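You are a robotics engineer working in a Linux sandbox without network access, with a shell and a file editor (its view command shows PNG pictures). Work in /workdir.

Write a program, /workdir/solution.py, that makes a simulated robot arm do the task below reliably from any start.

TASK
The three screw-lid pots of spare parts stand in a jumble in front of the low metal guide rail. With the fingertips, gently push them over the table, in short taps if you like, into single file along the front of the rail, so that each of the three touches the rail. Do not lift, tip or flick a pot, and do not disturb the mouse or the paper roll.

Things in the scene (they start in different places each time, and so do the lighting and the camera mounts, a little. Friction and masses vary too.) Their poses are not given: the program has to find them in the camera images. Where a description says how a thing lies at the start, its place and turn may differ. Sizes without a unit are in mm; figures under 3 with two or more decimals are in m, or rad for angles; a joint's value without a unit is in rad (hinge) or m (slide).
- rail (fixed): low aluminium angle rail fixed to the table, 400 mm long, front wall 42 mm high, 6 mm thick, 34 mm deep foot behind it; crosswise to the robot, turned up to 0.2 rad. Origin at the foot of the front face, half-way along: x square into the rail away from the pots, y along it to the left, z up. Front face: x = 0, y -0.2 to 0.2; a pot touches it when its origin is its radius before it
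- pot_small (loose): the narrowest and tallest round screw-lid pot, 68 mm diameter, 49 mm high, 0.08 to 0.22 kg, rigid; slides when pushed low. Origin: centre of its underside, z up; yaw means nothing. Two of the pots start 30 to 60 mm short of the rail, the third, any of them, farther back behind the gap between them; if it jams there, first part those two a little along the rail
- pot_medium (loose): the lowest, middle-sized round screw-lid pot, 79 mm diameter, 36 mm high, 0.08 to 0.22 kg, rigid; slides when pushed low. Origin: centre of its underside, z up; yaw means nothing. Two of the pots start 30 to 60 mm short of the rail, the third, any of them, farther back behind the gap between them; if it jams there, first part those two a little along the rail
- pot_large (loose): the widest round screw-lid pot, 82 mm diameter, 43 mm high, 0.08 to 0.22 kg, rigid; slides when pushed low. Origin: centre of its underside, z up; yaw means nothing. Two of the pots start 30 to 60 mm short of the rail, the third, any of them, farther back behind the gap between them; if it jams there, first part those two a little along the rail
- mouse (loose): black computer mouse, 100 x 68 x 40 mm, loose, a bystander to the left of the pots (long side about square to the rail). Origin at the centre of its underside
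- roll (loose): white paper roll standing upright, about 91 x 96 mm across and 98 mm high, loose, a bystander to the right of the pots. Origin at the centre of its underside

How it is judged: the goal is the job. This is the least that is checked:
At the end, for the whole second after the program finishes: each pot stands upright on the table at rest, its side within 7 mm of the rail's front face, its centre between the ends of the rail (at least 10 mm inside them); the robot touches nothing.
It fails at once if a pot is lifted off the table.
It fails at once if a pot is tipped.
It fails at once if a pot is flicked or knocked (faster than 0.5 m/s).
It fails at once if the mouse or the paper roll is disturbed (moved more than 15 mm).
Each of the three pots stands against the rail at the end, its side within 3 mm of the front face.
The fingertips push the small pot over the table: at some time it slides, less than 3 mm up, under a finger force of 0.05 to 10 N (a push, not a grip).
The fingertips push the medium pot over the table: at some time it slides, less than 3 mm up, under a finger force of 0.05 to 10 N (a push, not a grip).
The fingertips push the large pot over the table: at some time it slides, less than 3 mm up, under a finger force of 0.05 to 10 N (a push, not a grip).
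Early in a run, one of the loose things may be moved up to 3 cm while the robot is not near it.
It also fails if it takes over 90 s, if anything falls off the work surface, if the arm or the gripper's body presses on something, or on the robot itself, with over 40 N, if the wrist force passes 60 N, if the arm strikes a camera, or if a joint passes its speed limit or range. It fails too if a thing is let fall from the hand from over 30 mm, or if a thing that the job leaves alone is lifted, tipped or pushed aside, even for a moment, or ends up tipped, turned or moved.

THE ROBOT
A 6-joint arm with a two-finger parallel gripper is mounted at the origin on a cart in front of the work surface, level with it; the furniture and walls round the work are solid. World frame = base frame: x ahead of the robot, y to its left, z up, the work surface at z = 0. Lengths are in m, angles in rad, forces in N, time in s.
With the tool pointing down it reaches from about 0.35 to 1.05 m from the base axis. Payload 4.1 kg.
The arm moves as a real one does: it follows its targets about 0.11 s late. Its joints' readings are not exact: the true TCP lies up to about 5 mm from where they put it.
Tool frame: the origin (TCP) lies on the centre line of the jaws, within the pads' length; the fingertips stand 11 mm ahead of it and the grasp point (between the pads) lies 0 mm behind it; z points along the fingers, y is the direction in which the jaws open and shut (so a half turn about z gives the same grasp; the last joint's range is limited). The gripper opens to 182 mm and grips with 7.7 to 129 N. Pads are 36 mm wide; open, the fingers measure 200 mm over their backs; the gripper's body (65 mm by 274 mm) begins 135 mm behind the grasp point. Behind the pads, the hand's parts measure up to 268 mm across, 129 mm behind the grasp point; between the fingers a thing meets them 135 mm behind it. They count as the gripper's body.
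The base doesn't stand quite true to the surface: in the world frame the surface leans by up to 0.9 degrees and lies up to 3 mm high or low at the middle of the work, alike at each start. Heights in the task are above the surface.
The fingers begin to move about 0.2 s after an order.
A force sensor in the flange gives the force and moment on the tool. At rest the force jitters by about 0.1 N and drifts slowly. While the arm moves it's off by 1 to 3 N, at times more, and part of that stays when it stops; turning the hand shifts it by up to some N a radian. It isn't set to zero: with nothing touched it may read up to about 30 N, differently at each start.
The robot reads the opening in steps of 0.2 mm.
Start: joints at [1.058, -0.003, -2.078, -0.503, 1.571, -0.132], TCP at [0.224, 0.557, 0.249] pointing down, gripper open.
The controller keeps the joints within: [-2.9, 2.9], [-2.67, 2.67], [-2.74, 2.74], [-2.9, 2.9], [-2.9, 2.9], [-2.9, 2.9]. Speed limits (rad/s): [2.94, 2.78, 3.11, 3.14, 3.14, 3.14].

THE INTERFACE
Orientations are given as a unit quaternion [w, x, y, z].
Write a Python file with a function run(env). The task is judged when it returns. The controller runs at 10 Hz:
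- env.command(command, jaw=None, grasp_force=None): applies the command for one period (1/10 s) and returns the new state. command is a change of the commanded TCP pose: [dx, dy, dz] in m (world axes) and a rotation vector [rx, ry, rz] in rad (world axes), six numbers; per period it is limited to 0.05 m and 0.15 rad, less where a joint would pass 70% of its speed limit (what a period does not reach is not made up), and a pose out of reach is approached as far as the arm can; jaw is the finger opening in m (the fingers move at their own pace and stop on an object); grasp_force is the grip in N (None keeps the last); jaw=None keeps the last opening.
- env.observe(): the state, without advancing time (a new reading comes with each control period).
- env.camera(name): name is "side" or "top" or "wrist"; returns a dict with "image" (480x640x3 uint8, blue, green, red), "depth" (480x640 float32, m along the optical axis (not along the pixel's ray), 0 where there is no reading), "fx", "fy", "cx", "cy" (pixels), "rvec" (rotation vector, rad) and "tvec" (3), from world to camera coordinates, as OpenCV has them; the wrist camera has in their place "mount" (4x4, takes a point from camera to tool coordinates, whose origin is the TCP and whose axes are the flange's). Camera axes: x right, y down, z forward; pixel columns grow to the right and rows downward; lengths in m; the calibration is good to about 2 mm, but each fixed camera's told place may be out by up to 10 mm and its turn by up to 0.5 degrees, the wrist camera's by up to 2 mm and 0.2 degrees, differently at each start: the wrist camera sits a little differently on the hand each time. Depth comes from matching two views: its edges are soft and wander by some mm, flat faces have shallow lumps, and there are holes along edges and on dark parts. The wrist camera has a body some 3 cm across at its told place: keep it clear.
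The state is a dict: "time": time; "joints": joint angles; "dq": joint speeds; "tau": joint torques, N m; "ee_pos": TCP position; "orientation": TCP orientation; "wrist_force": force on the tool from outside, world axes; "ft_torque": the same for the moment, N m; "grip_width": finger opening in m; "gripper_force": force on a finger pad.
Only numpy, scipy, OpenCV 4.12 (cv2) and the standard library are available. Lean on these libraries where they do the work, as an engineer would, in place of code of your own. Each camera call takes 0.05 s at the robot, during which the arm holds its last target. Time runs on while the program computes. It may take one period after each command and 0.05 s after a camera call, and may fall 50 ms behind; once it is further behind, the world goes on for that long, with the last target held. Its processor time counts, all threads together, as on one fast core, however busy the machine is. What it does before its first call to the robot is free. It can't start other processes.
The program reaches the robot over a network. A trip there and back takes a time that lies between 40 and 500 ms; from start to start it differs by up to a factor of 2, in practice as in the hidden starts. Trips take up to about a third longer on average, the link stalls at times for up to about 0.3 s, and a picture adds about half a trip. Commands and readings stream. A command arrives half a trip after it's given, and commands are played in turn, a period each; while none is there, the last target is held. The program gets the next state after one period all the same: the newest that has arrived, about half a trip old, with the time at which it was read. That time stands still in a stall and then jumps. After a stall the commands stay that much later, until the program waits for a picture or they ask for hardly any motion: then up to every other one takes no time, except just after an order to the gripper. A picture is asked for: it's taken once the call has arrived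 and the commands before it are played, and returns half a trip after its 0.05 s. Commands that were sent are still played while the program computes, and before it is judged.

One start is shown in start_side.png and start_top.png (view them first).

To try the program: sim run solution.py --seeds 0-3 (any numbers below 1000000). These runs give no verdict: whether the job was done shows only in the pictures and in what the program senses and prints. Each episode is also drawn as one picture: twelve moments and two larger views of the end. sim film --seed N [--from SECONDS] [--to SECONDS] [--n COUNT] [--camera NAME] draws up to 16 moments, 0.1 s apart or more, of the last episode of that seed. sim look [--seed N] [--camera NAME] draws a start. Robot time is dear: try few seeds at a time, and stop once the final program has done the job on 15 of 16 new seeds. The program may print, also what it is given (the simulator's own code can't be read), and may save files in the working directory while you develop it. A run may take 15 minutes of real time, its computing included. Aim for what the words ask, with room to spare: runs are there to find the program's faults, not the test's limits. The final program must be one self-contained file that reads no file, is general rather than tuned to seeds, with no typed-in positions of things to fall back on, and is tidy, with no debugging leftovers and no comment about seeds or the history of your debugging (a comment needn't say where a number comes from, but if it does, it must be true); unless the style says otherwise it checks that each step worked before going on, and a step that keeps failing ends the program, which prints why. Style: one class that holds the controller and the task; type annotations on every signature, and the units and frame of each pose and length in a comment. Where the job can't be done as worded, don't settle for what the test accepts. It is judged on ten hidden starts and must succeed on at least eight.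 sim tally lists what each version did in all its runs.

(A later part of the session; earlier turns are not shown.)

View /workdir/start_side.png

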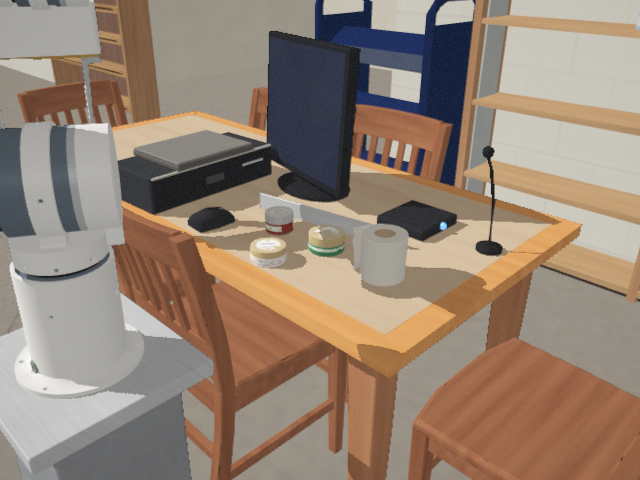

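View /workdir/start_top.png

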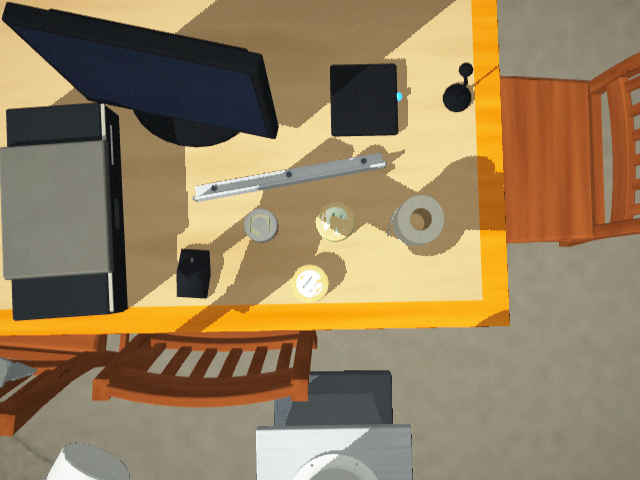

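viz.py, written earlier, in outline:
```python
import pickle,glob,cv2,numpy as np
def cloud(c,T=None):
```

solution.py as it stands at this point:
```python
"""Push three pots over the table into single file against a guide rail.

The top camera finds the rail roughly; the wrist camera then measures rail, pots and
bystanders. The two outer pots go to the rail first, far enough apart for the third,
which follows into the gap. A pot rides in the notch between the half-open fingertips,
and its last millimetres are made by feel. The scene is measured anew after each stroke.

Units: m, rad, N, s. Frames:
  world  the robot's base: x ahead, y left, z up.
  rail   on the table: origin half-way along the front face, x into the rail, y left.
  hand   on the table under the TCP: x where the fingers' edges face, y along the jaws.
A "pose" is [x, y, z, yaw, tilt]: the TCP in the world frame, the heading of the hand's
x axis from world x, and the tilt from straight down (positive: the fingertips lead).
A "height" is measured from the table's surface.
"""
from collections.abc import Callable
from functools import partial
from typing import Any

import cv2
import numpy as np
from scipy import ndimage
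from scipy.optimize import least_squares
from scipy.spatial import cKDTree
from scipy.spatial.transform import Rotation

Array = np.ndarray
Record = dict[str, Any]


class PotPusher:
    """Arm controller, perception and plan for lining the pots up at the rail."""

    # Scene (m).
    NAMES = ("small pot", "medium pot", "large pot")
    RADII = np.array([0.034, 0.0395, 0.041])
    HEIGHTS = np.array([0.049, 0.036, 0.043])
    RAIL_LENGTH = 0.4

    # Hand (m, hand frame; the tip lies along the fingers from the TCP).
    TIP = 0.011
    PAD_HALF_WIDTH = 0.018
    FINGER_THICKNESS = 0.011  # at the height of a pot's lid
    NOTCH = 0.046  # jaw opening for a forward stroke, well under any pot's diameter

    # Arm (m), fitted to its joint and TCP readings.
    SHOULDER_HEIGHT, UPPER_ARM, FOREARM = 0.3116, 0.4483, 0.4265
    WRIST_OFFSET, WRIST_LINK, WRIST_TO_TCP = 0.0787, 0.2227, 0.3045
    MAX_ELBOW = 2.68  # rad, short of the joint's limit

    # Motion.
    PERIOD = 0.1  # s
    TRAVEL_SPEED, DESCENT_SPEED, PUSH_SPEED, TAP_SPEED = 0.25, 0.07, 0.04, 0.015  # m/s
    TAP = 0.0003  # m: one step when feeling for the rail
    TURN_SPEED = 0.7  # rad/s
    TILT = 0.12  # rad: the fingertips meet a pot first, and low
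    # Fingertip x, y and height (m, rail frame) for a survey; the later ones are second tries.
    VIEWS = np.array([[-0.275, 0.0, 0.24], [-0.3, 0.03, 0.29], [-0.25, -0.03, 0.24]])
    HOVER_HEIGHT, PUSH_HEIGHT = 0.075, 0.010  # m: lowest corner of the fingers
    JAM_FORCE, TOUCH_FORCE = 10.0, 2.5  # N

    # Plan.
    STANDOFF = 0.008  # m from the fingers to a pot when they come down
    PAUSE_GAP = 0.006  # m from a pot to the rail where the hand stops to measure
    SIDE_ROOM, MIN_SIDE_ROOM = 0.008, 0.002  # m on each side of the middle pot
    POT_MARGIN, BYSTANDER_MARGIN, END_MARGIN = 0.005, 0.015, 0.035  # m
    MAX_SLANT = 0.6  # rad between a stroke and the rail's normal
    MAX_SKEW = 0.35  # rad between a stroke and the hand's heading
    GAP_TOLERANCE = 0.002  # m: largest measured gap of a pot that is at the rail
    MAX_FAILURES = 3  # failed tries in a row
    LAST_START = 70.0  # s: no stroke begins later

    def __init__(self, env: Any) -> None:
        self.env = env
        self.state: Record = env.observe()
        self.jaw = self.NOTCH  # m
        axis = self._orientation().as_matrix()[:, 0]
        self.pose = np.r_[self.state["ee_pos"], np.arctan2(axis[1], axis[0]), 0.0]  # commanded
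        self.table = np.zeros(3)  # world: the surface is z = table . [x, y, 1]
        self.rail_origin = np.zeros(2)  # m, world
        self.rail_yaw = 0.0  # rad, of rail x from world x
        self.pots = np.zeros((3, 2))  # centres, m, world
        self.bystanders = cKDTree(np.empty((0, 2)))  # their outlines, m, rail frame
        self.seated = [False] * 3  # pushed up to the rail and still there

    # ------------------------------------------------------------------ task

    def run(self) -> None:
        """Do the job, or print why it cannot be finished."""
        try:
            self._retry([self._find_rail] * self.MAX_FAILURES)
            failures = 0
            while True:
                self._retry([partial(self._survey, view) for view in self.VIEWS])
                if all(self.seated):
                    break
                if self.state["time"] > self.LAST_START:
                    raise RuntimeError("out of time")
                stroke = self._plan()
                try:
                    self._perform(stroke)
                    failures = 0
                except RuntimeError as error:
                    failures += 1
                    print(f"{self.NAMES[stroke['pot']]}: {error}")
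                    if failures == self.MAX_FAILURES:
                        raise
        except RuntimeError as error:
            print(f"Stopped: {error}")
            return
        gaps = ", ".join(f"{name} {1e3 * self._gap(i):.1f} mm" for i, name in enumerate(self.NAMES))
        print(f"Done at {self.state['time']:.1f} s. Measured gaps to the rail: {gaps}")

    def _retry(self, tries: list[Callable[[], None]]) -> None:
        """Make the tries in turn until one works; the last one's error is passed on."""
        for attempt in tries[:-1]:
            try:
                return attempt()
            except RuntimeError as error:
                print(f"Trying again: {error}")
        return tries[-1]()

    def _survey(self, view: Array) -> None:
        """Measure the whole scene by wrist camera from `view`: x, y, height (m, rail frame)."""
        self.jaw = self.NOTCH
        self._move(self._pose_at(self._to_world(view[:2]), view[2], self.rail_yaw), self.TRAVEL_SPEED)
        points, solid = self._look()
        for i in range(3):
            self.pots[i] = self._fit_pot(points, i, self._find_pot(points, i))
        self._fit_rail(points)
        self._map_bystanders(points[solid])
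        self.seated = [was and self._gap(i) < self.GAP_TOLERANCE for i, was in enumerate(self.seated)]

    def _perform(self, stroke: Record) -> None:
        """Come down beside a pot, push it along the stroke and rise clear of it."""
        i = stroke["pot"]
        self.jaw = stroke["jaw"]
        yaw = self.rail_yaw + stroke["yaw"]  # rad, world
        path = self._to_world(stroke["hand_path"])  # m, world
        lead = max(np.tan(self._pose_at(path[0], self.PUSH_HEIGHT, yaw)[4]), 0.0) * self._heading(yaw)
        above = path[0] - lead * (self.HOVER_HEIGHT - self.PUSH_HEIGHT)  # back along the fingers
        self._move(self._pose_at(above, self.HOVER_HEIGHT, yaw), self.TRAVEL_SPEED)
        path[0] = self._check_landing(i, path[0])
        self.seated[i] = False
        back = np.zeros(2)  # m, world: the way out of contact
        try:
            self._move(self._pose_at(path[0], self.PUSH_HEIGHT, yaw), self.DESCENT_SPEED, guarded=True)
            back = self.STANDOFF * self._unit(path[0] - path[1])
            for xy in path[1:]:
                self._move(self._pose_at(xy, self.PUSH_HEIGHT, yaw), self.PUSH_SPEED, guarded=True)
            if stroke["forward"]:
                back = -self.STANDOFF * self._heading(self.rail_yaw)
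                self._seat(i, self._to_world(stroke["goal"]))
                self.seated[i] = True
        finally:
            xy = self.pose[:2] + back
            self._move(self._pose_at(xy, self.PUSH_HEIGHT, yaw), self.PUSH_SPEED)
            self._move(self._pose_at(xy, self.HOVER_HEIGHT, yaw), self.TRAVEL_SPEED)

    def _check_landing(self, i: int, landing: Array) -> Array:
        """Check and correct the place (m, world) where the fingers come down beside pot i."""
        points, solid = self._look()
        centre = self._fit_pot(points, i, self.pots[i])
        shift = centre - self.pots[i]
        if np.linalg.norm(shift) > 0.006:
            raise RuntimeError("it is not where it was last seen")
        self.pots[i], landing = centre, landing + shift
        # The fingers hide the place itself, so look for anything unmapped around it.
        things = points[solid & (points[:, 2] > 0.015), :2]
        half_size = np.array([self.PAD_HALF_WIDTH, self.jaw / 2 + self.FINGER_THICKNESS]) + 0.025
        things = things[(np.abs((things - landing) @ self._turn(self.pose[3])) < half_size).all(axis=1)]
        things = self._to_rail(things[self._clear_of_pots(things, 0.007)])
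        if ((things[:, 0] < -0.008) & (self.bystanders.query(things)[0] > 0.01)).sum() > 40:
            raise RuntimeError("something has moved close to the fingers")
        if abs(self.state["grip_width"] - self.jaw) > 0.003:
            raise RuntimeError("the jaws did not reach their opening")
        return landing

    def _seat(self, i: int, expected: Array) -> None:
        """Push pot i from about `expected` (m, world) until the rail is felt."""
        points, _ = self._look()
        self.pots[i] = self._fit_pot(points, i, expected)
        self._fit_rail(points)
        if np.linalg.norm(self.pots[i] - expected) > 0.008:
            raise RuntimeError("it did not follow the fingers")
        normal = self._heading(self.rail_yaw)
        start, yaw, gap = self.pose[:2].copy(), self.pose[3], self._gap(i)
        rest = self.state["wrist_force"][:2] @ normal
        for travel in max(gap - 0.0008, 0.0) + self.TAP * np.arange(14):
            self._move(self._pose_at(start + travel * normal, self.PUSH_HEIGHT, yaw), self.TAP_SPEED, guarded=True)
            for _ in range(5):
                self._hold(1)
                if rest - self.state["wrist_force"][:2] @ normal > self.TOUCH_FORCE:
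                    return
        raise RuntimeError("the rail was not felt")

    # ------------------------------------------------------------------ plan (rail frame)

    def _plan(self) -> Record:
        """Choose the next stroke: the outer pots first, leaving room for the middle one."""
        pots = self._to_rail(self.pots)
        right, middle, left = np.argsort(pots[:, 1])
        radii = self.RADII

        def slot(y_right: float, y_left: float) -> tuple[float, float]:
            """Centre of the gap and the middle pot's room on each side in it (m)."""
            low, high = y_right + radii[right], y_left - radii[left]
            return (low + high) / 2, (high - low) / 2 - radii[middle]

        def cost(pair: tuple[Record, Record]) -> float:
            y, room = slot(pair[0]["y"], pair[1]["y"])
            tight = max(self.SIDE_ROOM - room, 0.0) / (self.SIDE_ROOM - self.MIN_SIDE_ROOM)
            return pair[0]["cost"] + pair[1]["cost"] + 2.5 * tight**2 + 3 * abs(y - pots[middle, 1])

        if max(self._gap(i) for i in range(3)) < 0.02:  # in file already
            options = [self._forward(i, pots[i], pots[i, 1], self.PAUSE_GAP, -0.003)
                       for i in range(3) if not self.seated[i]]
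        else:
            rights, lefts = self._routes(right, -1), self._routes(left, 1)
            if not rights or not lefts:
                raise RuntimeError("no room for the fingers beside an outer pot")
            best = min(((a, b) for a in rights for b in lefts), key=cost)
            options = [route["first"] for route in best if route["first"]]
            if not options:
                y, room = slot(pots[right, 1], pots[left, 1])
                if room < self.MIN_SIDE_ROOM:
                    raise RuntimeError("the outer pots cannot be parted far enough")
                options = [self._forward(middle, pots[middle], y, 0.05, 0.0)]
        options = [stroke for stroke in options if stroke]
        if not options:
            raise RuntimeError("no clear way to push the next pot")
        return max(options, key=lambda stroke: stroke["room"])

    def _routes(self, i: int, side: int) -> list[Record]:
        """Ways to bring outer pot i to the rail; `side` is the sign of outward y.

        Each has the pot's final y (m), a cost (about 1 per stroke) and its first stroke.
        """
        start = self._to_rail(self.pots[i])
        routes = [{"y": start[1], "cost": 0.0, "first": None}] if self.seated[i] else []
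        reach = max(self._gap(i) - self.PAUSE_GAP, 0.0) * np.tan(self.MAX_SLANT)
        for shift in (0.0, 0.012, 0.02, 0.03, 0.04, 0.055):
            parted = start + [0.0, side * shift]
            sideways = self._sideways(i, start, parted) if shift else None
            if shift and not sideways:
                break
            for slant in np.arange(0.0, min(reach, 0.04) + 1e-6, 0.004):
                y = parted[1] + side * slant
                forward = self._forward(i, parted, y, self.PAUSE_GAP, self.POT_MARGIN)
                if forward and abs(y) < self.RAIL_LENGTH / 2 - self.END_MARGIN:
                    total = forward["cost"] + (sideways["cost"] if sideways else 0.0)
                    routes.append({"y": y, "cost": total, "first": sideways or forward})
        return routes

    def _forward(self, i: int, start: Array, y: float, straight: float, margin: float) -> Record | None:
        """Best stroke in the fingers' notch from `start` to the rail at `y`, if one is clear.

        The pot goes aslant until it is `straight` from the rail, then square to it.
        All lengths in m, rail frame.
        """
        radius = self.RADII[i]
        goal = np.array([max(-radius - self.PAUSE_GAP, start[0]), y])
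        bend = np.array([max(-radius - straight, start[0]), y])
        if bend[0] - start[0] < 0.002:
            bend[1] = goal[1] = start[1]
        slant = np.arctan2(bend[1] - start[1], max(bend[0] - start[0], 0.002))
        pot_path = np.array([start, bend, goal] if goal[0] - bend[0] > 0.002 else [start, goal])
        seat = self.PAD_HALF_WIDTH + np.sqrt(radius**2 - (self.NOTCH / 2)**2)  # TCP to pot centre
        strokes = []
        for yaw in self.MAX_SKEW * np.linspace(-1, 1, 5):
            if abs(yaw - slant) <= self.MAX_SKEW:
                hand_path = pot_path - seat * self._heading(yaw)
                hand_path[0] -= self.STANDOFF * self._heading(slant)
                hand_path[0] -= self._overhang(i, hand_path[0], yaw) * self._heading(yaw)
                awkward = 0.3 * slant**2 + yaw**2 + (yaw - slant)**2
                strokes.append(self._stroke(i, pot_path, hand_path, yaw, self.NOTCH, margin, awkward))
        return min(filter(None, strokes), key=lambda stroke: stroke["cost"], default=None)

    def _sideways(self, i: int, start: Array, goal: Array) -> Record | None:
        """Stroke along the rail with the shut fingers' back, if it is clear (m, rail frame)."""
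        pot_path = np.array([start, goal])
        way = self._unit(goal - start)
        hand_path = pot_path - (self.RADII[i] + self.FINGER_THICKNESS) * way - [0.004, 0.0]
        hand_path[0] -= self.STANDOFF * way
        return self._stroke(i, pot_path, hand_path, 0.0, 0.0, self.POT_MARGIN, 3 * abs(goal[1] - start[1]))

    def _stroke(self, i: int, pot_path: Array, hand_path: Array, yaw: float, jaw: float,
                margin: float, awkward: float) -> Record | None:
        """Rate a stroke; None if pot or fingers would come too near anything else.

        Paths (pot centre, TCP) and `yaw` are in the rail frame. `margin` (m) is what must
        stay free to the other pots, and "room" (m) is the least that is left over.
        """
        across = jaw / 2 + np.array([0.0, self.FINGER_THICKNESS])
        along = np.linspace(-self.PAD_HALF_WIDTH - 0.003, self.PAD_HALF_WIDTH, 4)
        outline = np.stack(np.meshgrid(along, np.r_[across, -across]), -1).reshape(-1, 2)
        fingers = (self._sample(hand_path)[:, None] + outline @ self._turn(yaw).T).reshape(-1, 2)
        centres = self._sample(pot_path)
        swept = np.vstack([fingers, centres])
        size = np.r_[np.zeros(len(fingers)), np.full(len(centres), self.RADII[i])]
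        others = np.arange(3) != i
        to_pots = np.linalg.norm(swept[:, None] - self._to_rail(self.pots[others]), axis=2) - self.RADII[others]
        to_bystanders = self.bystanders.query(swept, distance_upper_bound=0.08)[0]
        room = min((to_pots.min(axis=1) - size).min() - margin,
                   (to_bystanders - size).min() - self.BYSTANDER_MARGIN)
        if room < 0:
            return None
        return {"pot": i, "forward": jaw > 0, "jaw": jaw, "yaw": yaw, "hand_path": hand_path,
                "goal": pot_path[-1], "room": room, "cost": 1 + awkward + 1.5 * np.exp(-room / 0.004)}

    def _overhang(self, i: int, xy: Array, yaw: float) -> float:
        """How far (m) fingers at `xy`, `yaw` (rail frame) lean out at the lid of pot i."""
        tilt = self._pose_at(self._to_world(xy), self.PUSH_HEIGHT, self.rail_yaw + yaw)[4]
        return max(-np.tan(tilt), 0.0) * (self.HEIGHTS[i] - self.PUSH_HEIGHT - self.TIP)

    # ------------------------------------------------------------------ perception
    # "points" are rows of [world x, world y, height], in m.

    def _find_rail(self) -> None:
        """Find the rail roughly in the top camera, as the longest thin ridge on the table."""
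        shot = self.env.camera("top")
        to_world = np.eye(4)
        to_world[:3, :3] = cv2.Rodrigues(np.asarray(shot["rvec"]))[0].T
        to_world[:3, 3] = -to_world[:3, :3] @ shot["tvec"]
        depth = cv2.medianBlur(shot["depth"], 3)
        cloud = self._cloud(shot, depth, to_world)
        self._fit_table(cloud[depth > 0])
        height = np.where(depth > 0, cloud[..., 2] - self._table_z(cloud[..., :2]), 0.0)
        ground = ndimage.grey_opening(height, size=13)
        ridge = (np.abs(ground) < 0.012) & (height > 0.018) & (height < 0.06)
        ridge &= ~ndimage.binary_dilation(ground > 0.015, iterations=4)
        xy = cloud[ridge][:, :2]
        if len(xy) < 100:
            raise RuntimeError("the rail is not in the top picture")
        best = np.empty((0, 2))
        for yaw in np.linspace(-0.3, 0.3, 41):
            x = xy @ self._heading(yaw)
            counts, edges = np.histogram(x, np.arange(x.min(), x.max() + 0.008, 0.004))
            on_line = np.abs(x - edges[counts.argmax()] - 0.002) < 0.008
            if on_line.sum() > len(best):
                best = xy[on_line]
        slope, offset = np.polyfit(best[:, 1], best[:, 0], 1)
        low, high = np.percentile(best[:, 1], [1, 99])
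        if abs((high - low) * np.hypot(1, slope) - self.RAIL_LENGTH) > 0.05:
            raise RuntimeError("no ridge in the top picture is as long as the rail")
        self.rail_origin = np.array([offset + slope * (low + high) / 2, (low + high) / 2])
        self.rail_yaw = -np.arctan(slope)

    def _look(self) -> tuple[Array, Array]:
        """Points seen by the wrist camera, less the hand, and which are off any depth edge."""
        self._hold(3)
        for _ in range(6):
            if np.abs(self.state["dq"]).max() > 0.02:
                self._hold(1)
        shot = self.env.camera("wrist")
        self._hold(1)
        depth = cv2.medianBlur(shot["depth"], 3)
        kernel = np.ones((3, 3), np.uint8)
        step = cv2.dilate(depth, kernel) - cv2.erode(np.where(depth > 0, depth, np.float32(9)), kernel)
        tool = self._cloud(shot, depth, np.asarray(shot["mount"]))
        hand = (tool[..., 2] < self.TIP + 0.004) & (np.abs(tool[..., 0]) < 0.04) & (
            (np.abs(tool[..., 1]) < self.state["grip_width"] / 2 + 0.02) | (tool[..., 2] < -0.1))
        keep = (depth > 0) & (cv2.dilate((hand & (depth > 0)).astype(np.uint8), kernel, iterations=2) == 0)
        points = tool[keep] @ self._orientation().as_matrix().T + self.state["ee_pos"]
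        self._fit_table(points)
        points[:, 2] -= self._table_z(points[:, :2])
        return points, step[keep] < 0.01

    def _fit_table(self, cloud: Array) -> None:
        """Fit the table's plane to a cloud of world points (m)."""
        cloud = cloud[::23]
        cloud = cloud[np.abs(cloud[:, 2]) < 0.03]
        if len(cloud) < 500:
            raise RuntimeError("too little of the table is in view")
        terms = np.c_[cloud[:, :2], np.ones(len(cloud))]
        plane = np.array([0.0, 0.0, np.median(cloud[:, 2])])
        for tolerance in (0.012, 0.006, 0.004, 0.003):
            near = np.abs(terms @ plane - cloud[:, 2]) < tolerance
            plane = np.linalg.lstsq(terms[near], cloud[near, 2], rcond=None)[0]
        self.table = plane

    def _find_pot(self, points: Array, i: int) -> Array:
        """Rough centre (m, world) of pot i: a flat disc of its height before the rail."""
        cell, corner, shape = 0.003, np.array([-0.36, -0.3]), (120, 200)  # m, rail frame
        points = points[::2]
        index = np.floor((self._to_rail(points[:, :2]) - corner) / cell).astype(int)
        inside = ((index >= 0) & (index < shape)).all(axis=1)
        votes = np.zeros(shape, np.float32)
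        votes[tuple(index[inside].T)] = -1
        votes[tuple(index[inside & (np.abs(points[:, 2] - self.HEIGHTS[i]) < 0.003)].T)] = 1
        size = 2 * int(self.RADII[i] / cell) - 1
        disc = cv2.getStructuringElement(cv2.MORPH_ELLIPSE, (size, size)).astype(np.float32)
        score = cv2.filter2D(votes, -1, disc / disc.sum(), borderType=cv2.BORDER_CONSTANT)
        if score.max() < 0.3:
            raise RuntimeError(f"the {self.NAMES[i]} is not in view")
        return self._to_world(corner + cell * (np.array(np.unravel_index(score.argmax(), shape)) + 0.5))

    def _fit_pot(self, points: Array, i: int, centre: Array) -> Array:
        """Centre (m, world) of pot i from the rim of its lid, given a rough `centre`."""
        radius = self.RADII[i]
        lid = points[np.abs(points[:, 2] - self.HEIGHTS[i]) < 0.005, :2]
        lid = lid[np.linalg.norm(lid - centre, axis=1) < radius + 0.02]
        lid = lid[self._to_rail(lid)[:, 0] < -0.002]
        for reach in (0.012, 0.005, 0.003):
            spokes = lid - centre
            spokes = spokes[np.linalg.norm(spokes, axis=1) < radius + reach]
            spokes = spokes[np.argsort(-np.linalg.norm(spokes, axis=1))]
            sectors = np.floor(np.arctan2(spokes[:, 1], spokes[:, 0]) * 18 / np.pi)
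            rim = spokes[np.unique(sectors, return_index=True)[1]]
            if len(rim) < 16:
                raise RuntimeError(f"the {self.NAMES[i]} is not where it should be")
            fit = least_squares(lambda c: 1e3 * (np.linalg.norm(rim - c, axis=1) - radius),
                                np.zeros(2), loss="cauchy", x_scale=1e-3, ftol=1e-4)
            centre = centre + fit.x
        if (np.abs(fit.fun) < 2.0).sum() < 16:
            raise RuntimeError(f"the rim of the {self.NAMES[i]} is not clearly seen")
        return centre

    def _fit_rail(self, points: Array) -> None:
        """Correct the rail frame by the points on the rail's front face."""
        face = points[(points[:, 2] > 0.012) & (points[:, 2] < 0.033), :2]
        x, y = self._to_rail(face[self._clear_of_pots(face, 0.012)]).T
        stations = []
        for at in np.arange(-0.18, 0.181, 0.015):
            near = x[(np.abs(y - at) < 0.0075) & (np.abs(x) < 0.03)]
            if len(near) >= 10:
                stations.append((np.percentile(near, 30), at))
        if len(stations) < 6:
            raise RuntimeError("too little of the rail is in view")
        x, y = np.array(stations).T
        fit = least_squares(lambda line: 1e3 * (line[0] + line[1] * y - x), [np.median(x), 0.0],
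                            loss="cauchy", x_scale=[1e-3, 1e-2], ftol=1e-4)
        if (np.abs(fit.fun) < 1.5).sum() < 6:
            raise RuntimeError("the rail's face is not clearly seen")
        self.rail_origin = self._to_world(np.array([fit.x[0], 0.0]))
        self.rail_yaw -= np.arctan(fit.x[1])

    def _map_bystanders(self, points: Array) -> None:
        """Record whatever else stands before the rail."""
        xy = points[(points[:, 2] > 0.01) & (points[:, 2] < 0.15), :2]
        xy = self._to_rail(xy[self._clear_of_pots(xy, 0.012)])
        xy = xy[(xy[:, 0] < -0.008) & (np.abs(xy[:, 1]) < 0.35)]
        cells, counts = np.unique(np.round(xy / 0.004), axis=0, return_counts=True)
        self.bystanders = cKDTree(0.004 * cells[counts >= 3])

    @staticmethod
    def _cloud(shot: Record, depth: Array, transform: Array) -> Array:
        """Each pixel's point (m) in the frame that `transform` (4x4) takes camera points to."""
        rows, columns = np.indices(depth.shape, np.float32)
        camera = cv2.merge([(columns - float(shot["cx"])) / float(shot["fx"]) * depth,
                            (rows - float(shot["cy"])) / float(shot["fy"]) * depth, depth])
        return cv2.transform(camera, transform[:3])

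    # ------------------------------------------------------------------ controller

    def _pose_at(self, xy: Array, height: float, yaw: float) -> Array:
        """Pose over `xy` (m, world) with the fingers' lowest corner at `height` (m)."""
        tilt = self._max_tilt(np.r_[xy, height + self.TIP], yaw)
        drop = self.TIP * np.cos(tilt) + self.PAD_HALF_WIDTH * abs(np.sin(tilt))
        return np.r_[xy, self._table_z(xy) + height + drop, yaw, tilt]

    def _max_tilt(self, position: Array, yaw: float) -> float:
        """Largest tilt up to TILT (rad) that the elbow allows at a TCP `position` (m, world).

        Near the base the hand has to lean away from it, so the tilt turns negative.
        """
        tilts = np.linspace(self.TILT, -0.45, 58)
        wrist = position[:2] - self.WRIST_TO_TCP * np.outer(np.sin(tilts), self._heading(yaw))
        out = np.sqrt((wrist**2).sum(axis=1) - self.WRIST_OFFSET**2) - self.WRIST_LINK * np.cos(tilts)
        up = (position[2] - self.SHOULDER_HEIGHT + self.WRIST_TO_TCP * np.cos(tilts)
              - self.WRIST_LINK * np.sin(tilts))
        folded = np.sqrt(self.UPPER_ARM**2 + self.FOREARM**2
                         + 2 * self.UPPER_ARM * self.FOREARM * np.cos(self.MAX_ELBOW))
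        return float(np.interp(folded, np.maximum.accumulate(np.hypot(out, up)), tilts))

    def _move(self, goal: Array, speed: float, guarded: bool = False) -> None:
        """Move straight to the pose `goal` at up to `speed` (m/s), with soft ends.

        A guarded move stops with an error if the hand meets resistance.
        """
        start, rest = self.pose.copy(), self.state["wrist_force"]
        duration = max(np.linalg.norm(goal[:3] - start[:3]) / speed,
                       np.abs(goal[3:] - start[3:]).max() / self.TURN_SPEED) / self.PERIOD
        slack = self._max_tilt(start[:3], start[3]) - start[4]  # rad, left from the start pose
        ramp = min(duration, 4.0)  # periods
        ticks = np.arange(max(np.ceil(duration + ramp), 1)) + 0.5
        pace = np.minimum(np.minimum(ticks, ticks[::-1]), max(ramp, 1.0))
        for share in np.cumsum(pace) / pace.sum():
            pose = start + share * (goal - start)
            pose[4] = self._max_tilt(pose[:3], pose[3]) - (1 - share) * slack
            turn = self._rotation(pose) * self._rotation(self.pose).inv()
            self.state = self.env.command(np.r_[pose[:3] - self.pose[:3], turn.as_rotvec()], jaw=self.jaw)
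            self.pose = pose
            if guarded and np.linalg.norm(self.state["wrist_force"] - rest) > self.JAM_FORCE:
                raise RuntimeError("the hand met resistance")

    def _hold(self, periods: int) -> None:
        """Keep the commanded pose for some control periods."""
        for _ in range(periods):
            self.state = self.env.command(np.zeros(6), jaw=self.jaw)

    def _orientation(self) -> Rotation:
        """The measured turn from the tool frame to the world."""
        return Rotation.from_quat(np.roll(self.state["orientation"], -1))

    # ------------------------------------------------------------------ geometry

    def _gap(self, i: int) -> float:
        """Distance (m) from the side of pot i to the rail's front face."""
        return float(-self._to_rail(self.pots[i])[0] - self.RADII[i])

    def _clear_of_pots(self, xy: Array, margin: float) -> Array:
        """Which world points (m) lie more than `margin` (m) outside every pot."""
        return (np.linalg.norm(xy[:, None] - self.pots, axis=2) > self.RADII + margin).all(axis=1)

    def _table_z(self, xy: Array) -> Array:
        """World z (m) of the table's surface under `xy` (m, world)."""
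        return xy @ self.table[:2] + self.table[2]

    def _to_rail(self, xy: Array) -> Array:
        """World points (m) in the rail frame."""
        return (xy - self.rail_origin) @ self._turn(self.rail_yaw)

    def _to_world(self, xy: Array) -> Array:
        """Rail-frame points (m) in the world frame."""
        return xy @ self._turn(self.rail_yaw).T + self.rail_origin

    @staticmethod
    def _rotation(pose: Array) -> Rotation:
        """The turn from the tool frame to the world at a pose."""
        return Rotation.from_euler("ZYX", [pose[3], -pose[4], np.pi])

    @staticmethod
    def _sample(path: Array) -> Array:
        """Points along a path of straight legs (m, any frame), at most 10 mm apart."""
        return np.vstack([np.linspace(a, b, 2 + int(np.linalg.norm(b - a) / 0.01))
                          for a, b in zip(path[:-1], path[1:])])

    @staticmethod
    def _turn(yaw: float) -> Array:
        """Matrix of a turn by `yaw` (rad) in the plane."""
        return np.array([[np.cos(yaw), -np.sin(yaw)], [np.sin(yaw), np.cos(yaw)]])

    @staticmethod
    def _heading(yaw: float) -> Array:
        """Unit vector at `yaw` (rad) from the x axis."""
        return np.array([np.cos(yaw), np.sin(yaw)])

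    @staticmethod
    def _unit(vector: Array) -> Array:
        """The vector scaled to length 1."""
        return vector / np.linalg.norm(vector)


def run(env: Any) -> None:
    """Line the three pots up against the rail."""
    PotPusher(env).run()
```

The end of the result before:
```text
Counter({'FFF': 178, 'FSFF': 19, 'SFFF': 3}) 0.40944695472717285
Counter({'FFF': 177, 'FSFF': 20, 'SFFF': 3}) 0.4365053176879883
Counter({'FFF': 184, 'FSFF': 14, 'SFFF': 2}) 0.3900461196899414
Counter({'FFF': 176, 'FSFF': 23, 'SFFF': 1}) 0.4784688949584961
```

```bash
cd /workdir; python3 - <<'E'
s=open('tail.py').read()
s=s.replace("    def _seat(self","""    def _map_bystanders(self,pts):
        super()._map_bystanders(pts);d=self.bystanders.data
        print('      by',[((np.percentile(d[m],3,axis=0)+np.percentile(d[m],97,axis=0))*500).round().tolist() for m in (d[:,1]>0,d[:,1]<0) if m.any()],len(d))
    def _seat(self""")
open('tail.py','w').write(s)
E
(cat solution.py tail.py; cat <<'E'
Dev.MAX_SLANT=0.05
_pl=Dev._plan
def _plan2(self):
    if not hasattr(self,'once'):
        self.once=1;k=np.argsort(self._to_rail(self.pots)[:,1]);self.pots[k[0]]+=[.012,-.02];self.pots[k[2]]+=[.012,.02]
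    return _pl(self)
Dev._plan=_plan2
E
) > dev2.py; sim run dev2.py --seeds 1-2
```

```text
seed 1: ran (60.77 s)
  peaks (forces smoothed over 0.04 s; joint_speed as a share of its limit): {'wrist_N': 8.85, 'joint_speed': 0.36}
  printed:
          by [[-239.0, 258.0], [-142.0, -236.0]] 788
    t=4.2 pots [[-72.5, 78.6], [-223.4, -0.2], [-74.9, -113.2]] rail [0.6629 0.0034] 0.18 [False, False, False]
       plan 0 fwd yaw 0.0 goal [-40.   78.6] room 44.4 start [0.527 0.059]
    small pot: it is not where it was last seen
          by [[-240.0, 258.0], [-141.0, -238.0]] 816
    t=9.1 pots [[-88.0, 60.6], [-219.7, -2.2], [-83.4, -91.3]] rail [0.6634 0.0035] 0.18 [False, False, False]
       plan 0 SIDE yaw 0.0 goal [-88.   80.6] room 42.0 start [ 0.572 -0.005]
          by [[-240.0, 258.0], [-142.0, -236.0]] 798
    t=17.6 pots [[-88.0, 82.0], [-223.9, -0.3], [-82.5, -90.3]] rail [0.6629 0.0034] 0.18 [False, False, False]
       plan 2 fwd yaw 0.0 goal [-47.  -90.3] room 37.9 start [ 0.539 -0.111]
       seat t=26.8 gap 8.9 off [-3.8 -0.3]
          by [[-240.0, 259.0], [-142.0, -238.0]] 809
    t=30.4 pots [[-88.3, 82.5], [-219.6, -1.0], [-40.8, -88.0]] rail [0.6628 0.0034] 0.18 [False, False, True]
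       plan 0 fwd yaw 0.0 goal [-40.   82.5] room 32.7 start [0.511 0.06 ]
       seat t=39.2 gap 8.8 off [-4.3 -0.1]
          by [[-240.0, 258.0], [-141.0, -238.0]] 811
    t=42.8 pots [[-33.9, 83.4], [-223.9, -0.7], [-40.2, -88.8]] rail [0.6628 0.0034] 0.181 [True, False, True]
       plan 1 fwd yaw 0.0 goal [-45.5   0.8] room 9.3 start [ 0.384 -0.048]
       seat t=55.7 gap 8.3 off [-3.6  0.3]
          by [[-240.0, 258.0], [-141.0, -238.0]] 814
    Done at 59.2 s. Measured gaps to the rail: small pot 0.7 mm, medium pot 0.6 mm, large pot -0.9 mm
    final [[-34.7, 83.4], [-40.1, 3.2], [-40.1, -89.1]] q3 -2.682
    /workdir/data/r1754285.pkl
seed 2: ran (59.8 s)
  peaks (forces smoothed over 0.04 s; joint_speed as a share of its limit): {'wrist_N': 5.59, 'joint_speed': 0.39}
  printed:
          by [[-124.0, 216.0], [-178.0, -198.0]] 732
    t=3.9 pots [[-75.1, -92.4], [-218.3, 5.2], [-73.0, 95.7]] rail [0.645  0.0083] -0.163 [False, False, False]
       plan 0 fwd yaw 0.0 goal [-40.  -92.4] room 42.7 start [ 0.506 -0.062]
    small pot: it is not where it was last seen
          by [[-234.0, 135.0], [-232.0, -144.0]] 721
    t=8.9 pots [[-89.5, -74.8], [-218.5, 4.1], [-81.7, 75.2]] rail [0.6446 0.0084] -0.164 [False, False, False]
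       plan 2 SIDE yaw 0.0 goal [-81.7  95.2] room 40.2 start [0.563 0.037]
          by [[-232.0, 130.0], [-232.0, -144.0]] 741
    t=17.5 pots [[-90.0, -73.9], [-221.5, 4.5], [-82.5, 93.2]] rail [0.6457 0.0082] -0.165 [False, False, False]
       plan 2 fwd yaw 0.0 goal [-47.   93.2] room 35.3 start [0.521 0.124]
       seat t=26.2 gap 9.0 off [-4.8 -0.7]
          by [[-232.0, 131.0], [-232.0, -144.0]] 758
    t=29.9 pots [[-89.8, -74.1], [-219.1, 4.8], [-41.1, 92.0]] rail [0.6455 0.0082] -0.164 [False, False, True]
       plan 0 fwd yaw 0.0 goal [-40.  -74.1] room 28.3 start [ 0.495 -0.042]
       seat t=38.8 gap 9.7 off [-4.7 -0. ]
          by [[-232.0, 132.0], [-232.0, -144.0]] 754
    t=42.5 pots [[-34.5, -76.1], [-218.3, 6.4], [-40.9, 92.3]] rail [0.6454 0.0082] -0.162 [True, False, True]
       plan 1 fwd yaw 0.0 goal [-45.5   4.6] room 7.3 start [0.371 0.06 ]
       seat t=54.7 gap 9.1 off [-4.4 -0.4]
          by [[-232.0, 130.0], [-232.0, -144.0]] 762
    Done at 58.2 s. Measured gaps to the rail: small pot 0.7 mm, medium pot 0.9 mm, large pot 0.5 mm
    final [[-34.7, -76.3], [-40.4, 2.4], [-41.5, 91.6]] q3 -2.68
    /workdir/data/r1754454.pkl
seed 1 drawn, picture: /workdir/pics/film_11_1.png
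seed 2 drawn, picture: /workdir/pics/film_11_2.png
2 run
```

```bash
cd /workdir; cat > rp.py <<'E'
import pickle,sys,numpy as np,cv2
from solution import *
from viz import col
np.set_printoptions(precision=1,suppress=True,linewidth=170)
class Env:
    def observe(s): return s.s
    def camera(s,n): return s.c
    def command(s,*a,**k): return s.s
def replay(f,show=False):
    log,pics,marks=pickle.load(open(f,'rb'));e=Env();e.s=log[0][2];e.c=pics[0][2];p=PotPusher(e);p._find_rail();p._move=lambda *a,**k:None
    out=[]
    for n,k,c in pics[1:]:
        if log[k-1][1][2]<.2: continue
        e.s=log[k][2];e.c=c;p._survey(p.VIEWS[0])
        print(round(e.s['time'],1),(p._to_rail(p.pots)*1e3).tolist().__repr__()[:0],(p._to_rail(p.pots)*1e3).ravel(),'moved',(e.s['ee_pos']-log[k-1][2]['ee_pos'])*1e3,'err',(e.s['ee_pos']-log[k][1][:3])*1e3)
        o=np.zeros((480,720,3),np.uint8)
        for x,y in p.bystanders.data: cv2.circle(o,(int(360-y*1e3),int(-x*1e3+20)),2,(0,0,255),-1)
        for (x,y),r in zip(p._to_rail(p.pots),p.RADII): cv2.circle(o,(int(360-y*1e3),int(-x*1e3+20)),int(r*1e3),(255,255,255))
        out.append(np.hstack([c['image'],col(c['depth'],.38,.52,c['depth']>0),o]))
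    return out
if __name__=='__main__':
    a=replay('data/r1754454.pkl');b=replay('data/r1754285.pkl')
    cv2.imwrite('m.png',np.vstack(a[:2]+b[1:3]))
E
python3 rp.py
```

View /workdir/m.png

```text
3.9  [ -90.2  -74.6 -218.3    5.2  -81.6   74. ] moved [ 0.1 -0.4 -0.5] err [0.2 0.6 0.7]
8.9  [ -89.5  -74.8 -218.5    4.1  -81.7   75.2] moved [-0.5  0.5 -0.6] err [0.2 0.5 0.8]
17.5  [ -90.   -73.9 -221.5    4.5  -82.5   93.2] moved [0.5 1.1 0.8] err [0.2 0.2 0.9]
29.9  [ -89.7  -74.1 -219.     4.8  -41.    91.9] moved [ 0.8 -0.6  1.1] err [0.3 0.4 1.1]
42.5  [ -34.4  -76.  -221.5    4.8  -40.9   92.3] moved [0.3 1.3 1. ] err [0.2 0.3 0.9]
58.2  [-34.7 -76.3 -40.3   2.5 -41.4  91.4] moved [0.3 0.2 0.9] err [0.2 0.5 0.9]
4.2  [ -87.9   61.1 -223.4   -0.2  -83.1  -91.4] moved [ 1.3 -0.   0.9] err [0.1 0.6 0.7]
9.1  [ -88.    60.6 -219.7   -2.2  -83.4  -91.3] moved [ 0.3 -0.5 -0. ] err [0.6 0.2 1.3]
17.6  [ -88.    82.  -223.9   -0.3  -82.5  -90.3] moved [0.6 0.3 0.8] err [0.2 0.2 1. ]
30.4  [ -88.3   82.5 -219.6   -1.   -40.7  -88. ] moved [-0.   0.3 -0.1] err [0.2 0.4 1. ]
42.8  [ -33.9   83.4 -219.7   -1.8  -40.2  -88.8] moved [ 0.4 -0.6  1. ] err [0.2 0.4 0.9]
59.2  [-34.6  83.3 -39.9   3.3 -39.9 -88.7] moved [ 0.4 -0.2  0.7] err [0.2 0.4 1. ]
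```

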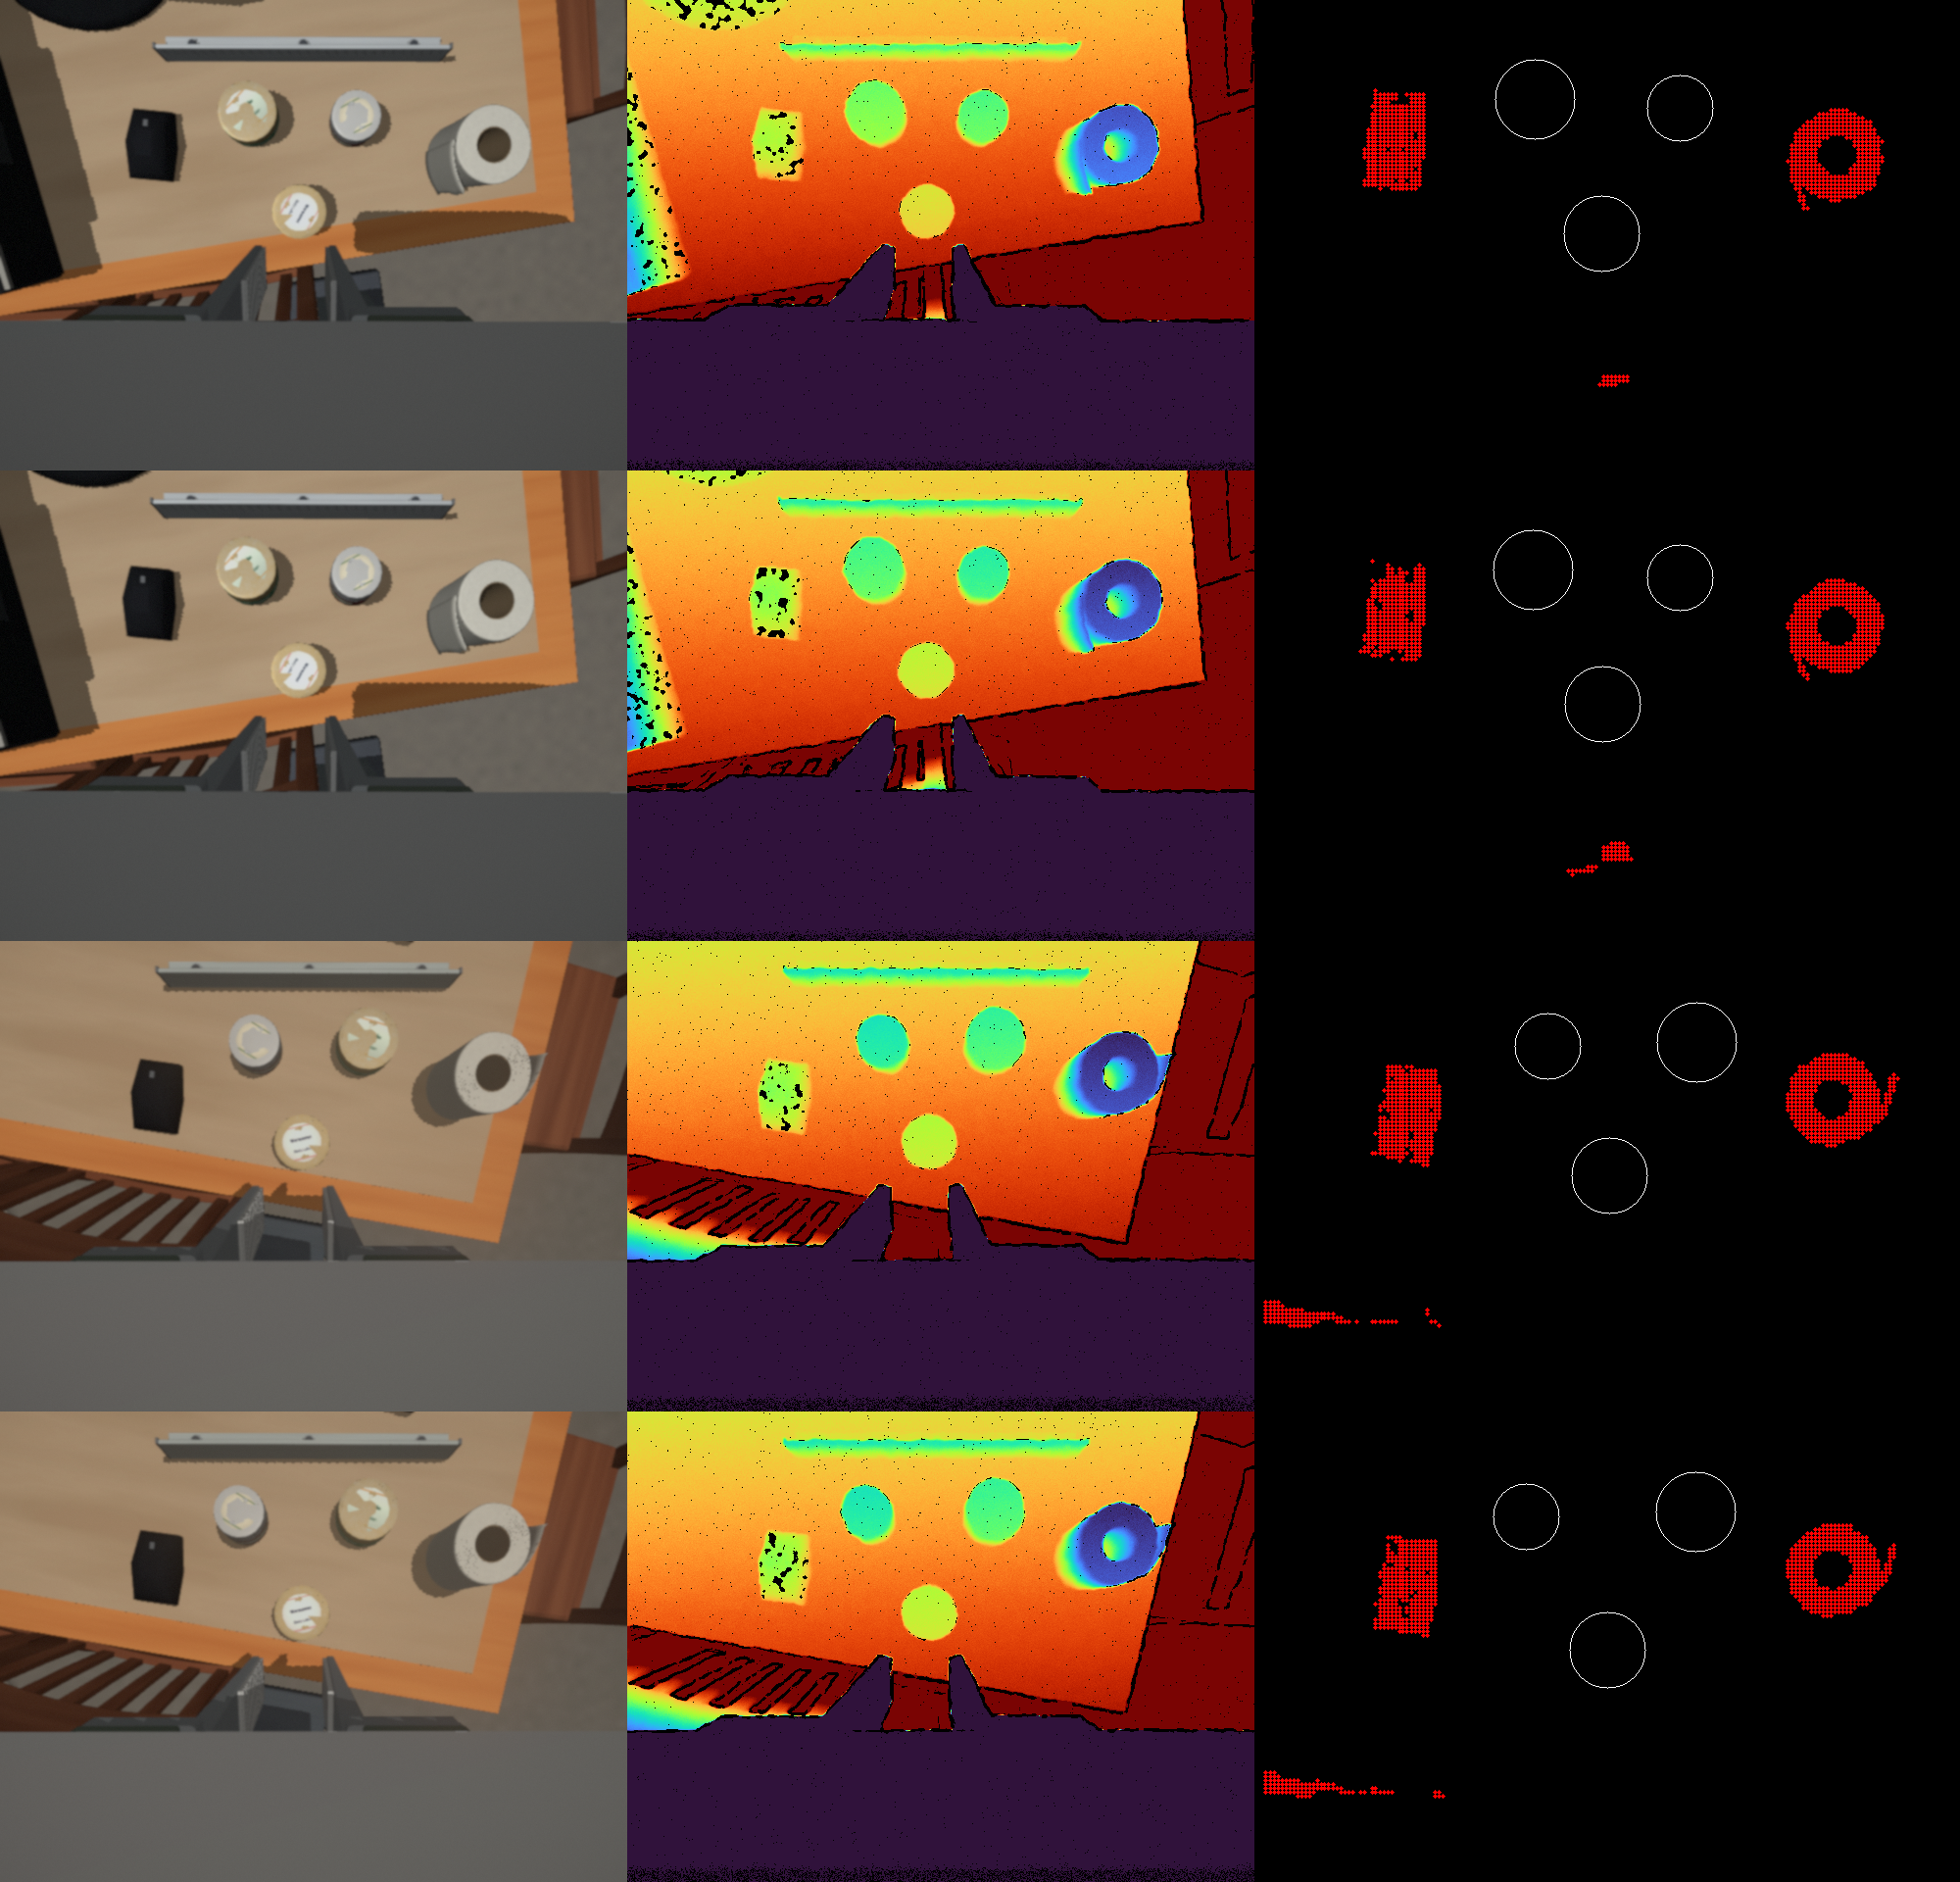

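```bash
cd /workdir; python3 - <<'E'
s=open('solution.py').read()
def rep(a,b):
    global s
    assert s.count(a)==1,a
    s=s.replace(a,b)
rep("""            fit = least_squares(lambda c: 1e3 * (np.linalg.norm(rim - c, axis=1) - radius),
                                np.zeros(2), loss="cauchy", x_scale=1e-3, ftol=1e-4)
            centre = centre + fit.x
""","""            # Soft depth edges make the rim look a little small, so the radius is fitted too.
            fit = least_squares(lambda c: 1e3 * (np.linalg.norm(rim - c[:2], axis=1) - radius - c[2]),
                                [0.0, 0.0, -0.001], bounds=([-1, -1, -0.003], [1, 1, 0.001]),
                                loss="cauchy", f_scale=1.5, x_scale=1e-3, ftol=1e-4)
            centre = centre + fit.x[:2]
""")
rep("if np.linalg.norm(shift) > 0.006:","if np.linalg.norm(shift) > 0.007:")
rep("if np.linalg.norm(self.pots[i] - expected) > 0.008:","if np.linalg.norm(self.pots[i] - expected) > 0.01:")
open('solution.py','w').write(s)
E
cat > rp2.py <<'E'
from rp import *
import glob,solution
ls=solution.least_squares;last=[]
def spy(*a,**k):
    f=ls(*a,**k);last.append(f);return f
solution.least_squares=spy
fl=cv2.filter2D
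for f in sorted(glob.glob('data/r*.pkl')):
    print(f)
    log,pics,marks=pickle.load(open(f,'rb'));e=Env();e.s=log[0][2];e.c=pics[0][2];p=PotPusher(e);p._find_rail();p._move=lambda *a,**k:None
    for n,k,c in pics[1:]:
        e.s=log[k][2];e.c=c;z=log[k-1][1][2];last.clear()
        if z>.2:
            p._survey(p.VIEWS[0]);print(' S',(p._to_rail(p.pots)*1e3).ravel(),'dr',np.array([l.x[2] for l in last[2:9:3]])*1e3,'inl',[int((abs(l.fun)<2).sum()) for l in last[2:9:3]],'rail',int((abs(last[-1].fun)<1.5).sum()),np.array([p._gap(i) for i in range(3)])*1e3)
        elif z>.06:
            i=np.argmin(np.linalg.norm(p.pots-log[k][1][:2],axis=1)+ (p._to_rail(p.pots)[:,0]<p._to_rail(log[k][1][:2])[0]-.01));c0=p.pots[i].copy();pts,_=p._look();c1=p._fit_pot(pts,i,c0)
            print('    H',i,(c1-c0)*1e3,round(last[-1].x[2]*1e3,1),int((abs(last[-1].fun)<2).sum()))
E
python3 rp2.py
```

```text
data/r1706944.pkl
 S [-220.6   10.1  -79.   -72.3  -93.2   80.2] dr [-1.3 -0.6 -1.1] inl [36, 35, 35] rail 25 [186.6  39.5  52.2]
    H 1 [-0.4  0. ] -0.6 36
 S [-220.2    9.5  -39.5  -73.   -93.4   79.6] dr [-1.3 -0.6 -0.7] inl [36, 34, 35] rail 22 [186.2  -0.   52.4]
    H 2 [ 2.5 -0.7] -0.7 36
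 S [-220.2    9.7  -40.2  -73.   -41.6   92.5] dr [-1.4 -0.9 -1. ] inl [35, 33, 35] rail 18 [186.2   0.7   0.6]
    H 0 [-0.2  0.4] -0.4 36
 S [-34.9  11.4 -40.  -72.2 -41.3  93. ] dr [-0.6 -0.3 -0.8] inl [34, 35, 34] rail 15 [0.9 0.5 0.3]
data/r1724247.pkl
 S [ -94.2  -68.7  -93.    71.4 -218.9   16.4] dr [-0.9 -1.  -1.9] inl [34, 35, 33] rail 25 [ 60.2  53.5 177.9]
    H 0 [1.3 0.4] -1.1 36
 S [ -33.9  -79.6  -93.5   71.4 -218.9   16.7] dr [-0.9 -1.1 -2. ] inl [35, 36, 36] rail 22 [ -0.1  54.  177.9]
    H 1 [1.4 0.6] -0.9 36
 S [ -34.1  -79.8  -39.8   90.2 -218.9   15.9] dr [-1.2 -0.9 -1.9] inl [35, 36, 34] rail 18 [  0.1   0.3 177.9]
    H 2 [-0.5 -0.2] -1.0 36
 S [-33.7 -79.6 -39.2  89.8 -40.4   0.7] dr [-0.9 -1.2 -0.9] inl [34, 32, 34] rail 15 [-0.3 -0.3 -0.6]
data/r1724888.pkl
 S [ -80.   -72.6 -230.2   22.6  -73.3   81. ] dr [-0.3 -1.7 -1.3] inl [35, 35, 36] rail 25 [ 46.  190.7  32.3]
    H 0 [ 0.1 -1.3] -0.5 36
 S [ -34.4  -84.9 -229.7   22.8  -73.4   80.7] dr [-1.  -2.  -1.3] inl [33, 35, 36] rail 22 [  0.4 190.2  32.4]
    H 2 [-0.2 -0.9] -1.2 36
 S [ -33.6  -85.1 -229.8   22.4  -41.    85.7] dr [-0.6 -1.8 -1. ] inl [35, 35, 32] rail 18 [ -0.4 190.3  -0. ]
    H 1 [-0.1 -0.6] -0.5 36
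 S [-34.1 -85.2 -39.3  -3.6 -40.7  85.2] dr [-0.5 -0.7 -1.1] inl [36, 35, 36] rail 14 [ 0.1 -0.2 -0.3]
data/r1726431.pkl
 S [ -82.    69.7 -218.7    7.7  -75.8  -75.6] dr [-1.  -1.7 -1.2] inl [36, 35, 36] rail 25 [ 48.  179.2  34.8]
    H 2 [ 0.3 -1.2] -1.3 36
 S [ -81.9   69.5 -219.2    8.4  -41.   -84.3] dr [-0.9 -2.  -1.2] inl [36, 35, 34] rail 21 [ 47.9 179.7   0. ]
    H 0 [ 1.2 -0.8] -0.8 36
 S [ -34.    84.3 -218.5    7.4  -40.4  -85.7] dr [-0.6 -2.  -1.4] inl [36, 36, 35] rail 17 [  0.  179.   -0.6]
    H 1 [0.  0.1] -1.1 36
 S [-34.4  85.3 -39.8   3.2 -40.9 -84.6] dr [-0.5 -0.7 -1.3] inl [33, 34, 35] rail 14 [ 0.4  0.3 -0.1]
data/r1754285.pkl
 S [ -88.2   61.4 -221.4   -1.2  -83.4  -91.3] dr [-0.7 -2.  -1. ] inl [35, 34, 36] rail 25 [ 54.2 181.9  42.4]
    H 0 [-1.3 -1. ] -0.9 34
 S [ -88.3   60.5 -221.8   -1.1  -83.4  -91.4] dr [-0.8 -2.3 -1.1] inl [35, 34, 35] rail 25 [ 54.3 182.3  42.4]
    H 0 [-1.4  0.3] -0.4 35
 S [ -88.1   81.5 -221.9   -0.9  -82.9  -91.2] dr [-0.7 -2.  -1.3] inl [36, 34, 32] rail 25 [ 54.1 182.4  41.9]
    H 2 [-0.5 -0.2] -1.1 35
 S [ -87.9   81.5 -221.9   -0.9  -41.   -88.8] dr [-1.1 -2.3 -1.1] inl [34, 36, 36] rail 22 [ 53.9 182.4   0. ]
    H 0 [-0.2 -0.9] -0.9 36
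 S [ -34.4   83.3 -221.8   -1.4  -40.8  -89.4] dr [-0.8 -2.1 -1. ] inl [34, 36, 36] rail 18 [  0.4 182.3  -0.2]
    H 1 [-0.9 -0.1] -0.8 36
 S [-35.1  83.4 -40.2   1.7 -40.8 -89.3] dr [-0.8 -1.5 -1.3] inl [33, 33, 35] rail 15 [ 1.1  0.7 -0.2]
data/r1754454.pkl
 S [ -89.8  -74.1 -219.3    4.1  -81.9   74.1] dr [-0.9 -1.7 -1. ] inl [36, 35, 34] rail 25 [ 55.8 179.8  40.9]
    H 0 [0.9 0.2] -0.7 36
 S [ -89.5  -74.5 -219.4    3.8  -82.2   74.3] dr [-1.1 -1.4 -1.5] inl [36, 36, 33] rail 25 [ 55.5 179.9  41.2]
    H 2 [0.2 0.2] -0.8 36
 S [ -90.4  -73.8 -219.5    4.6  -82.7   93.5] dr [-0.9 -1.9 -0.8] inl [34, 34, 35] rail 25 [ 56.4 180.   41.7]
    H 2 [-1.  -0.3] -1.2 36
 S [ -90.   -74.3 -219.4    4.   -41.5   92.3] dr [-1.  -1.6 -0.9] inl [36, 36, 34] rail 22 [ 56.  179.9   0.5]
    H 0 [0.2 0.5] -0.8 36
 S [ -34.5  -76.1 -219.2    4.7  -41.3   92.6] dr [-0.3 -2.1 -0.9] inl [36, 35, 32] rail 18 [  0.5 179.7   0.3]
    H 1 [-1.4 -0.1] -0.8 36
 S [-34.9 -76.3 -40.6   2.8 -41.9  91.8] dr [-0.5 -0.7 -1. ] inl [34, 33, 33] rail 16 [0.9 1.1 0.9]
```

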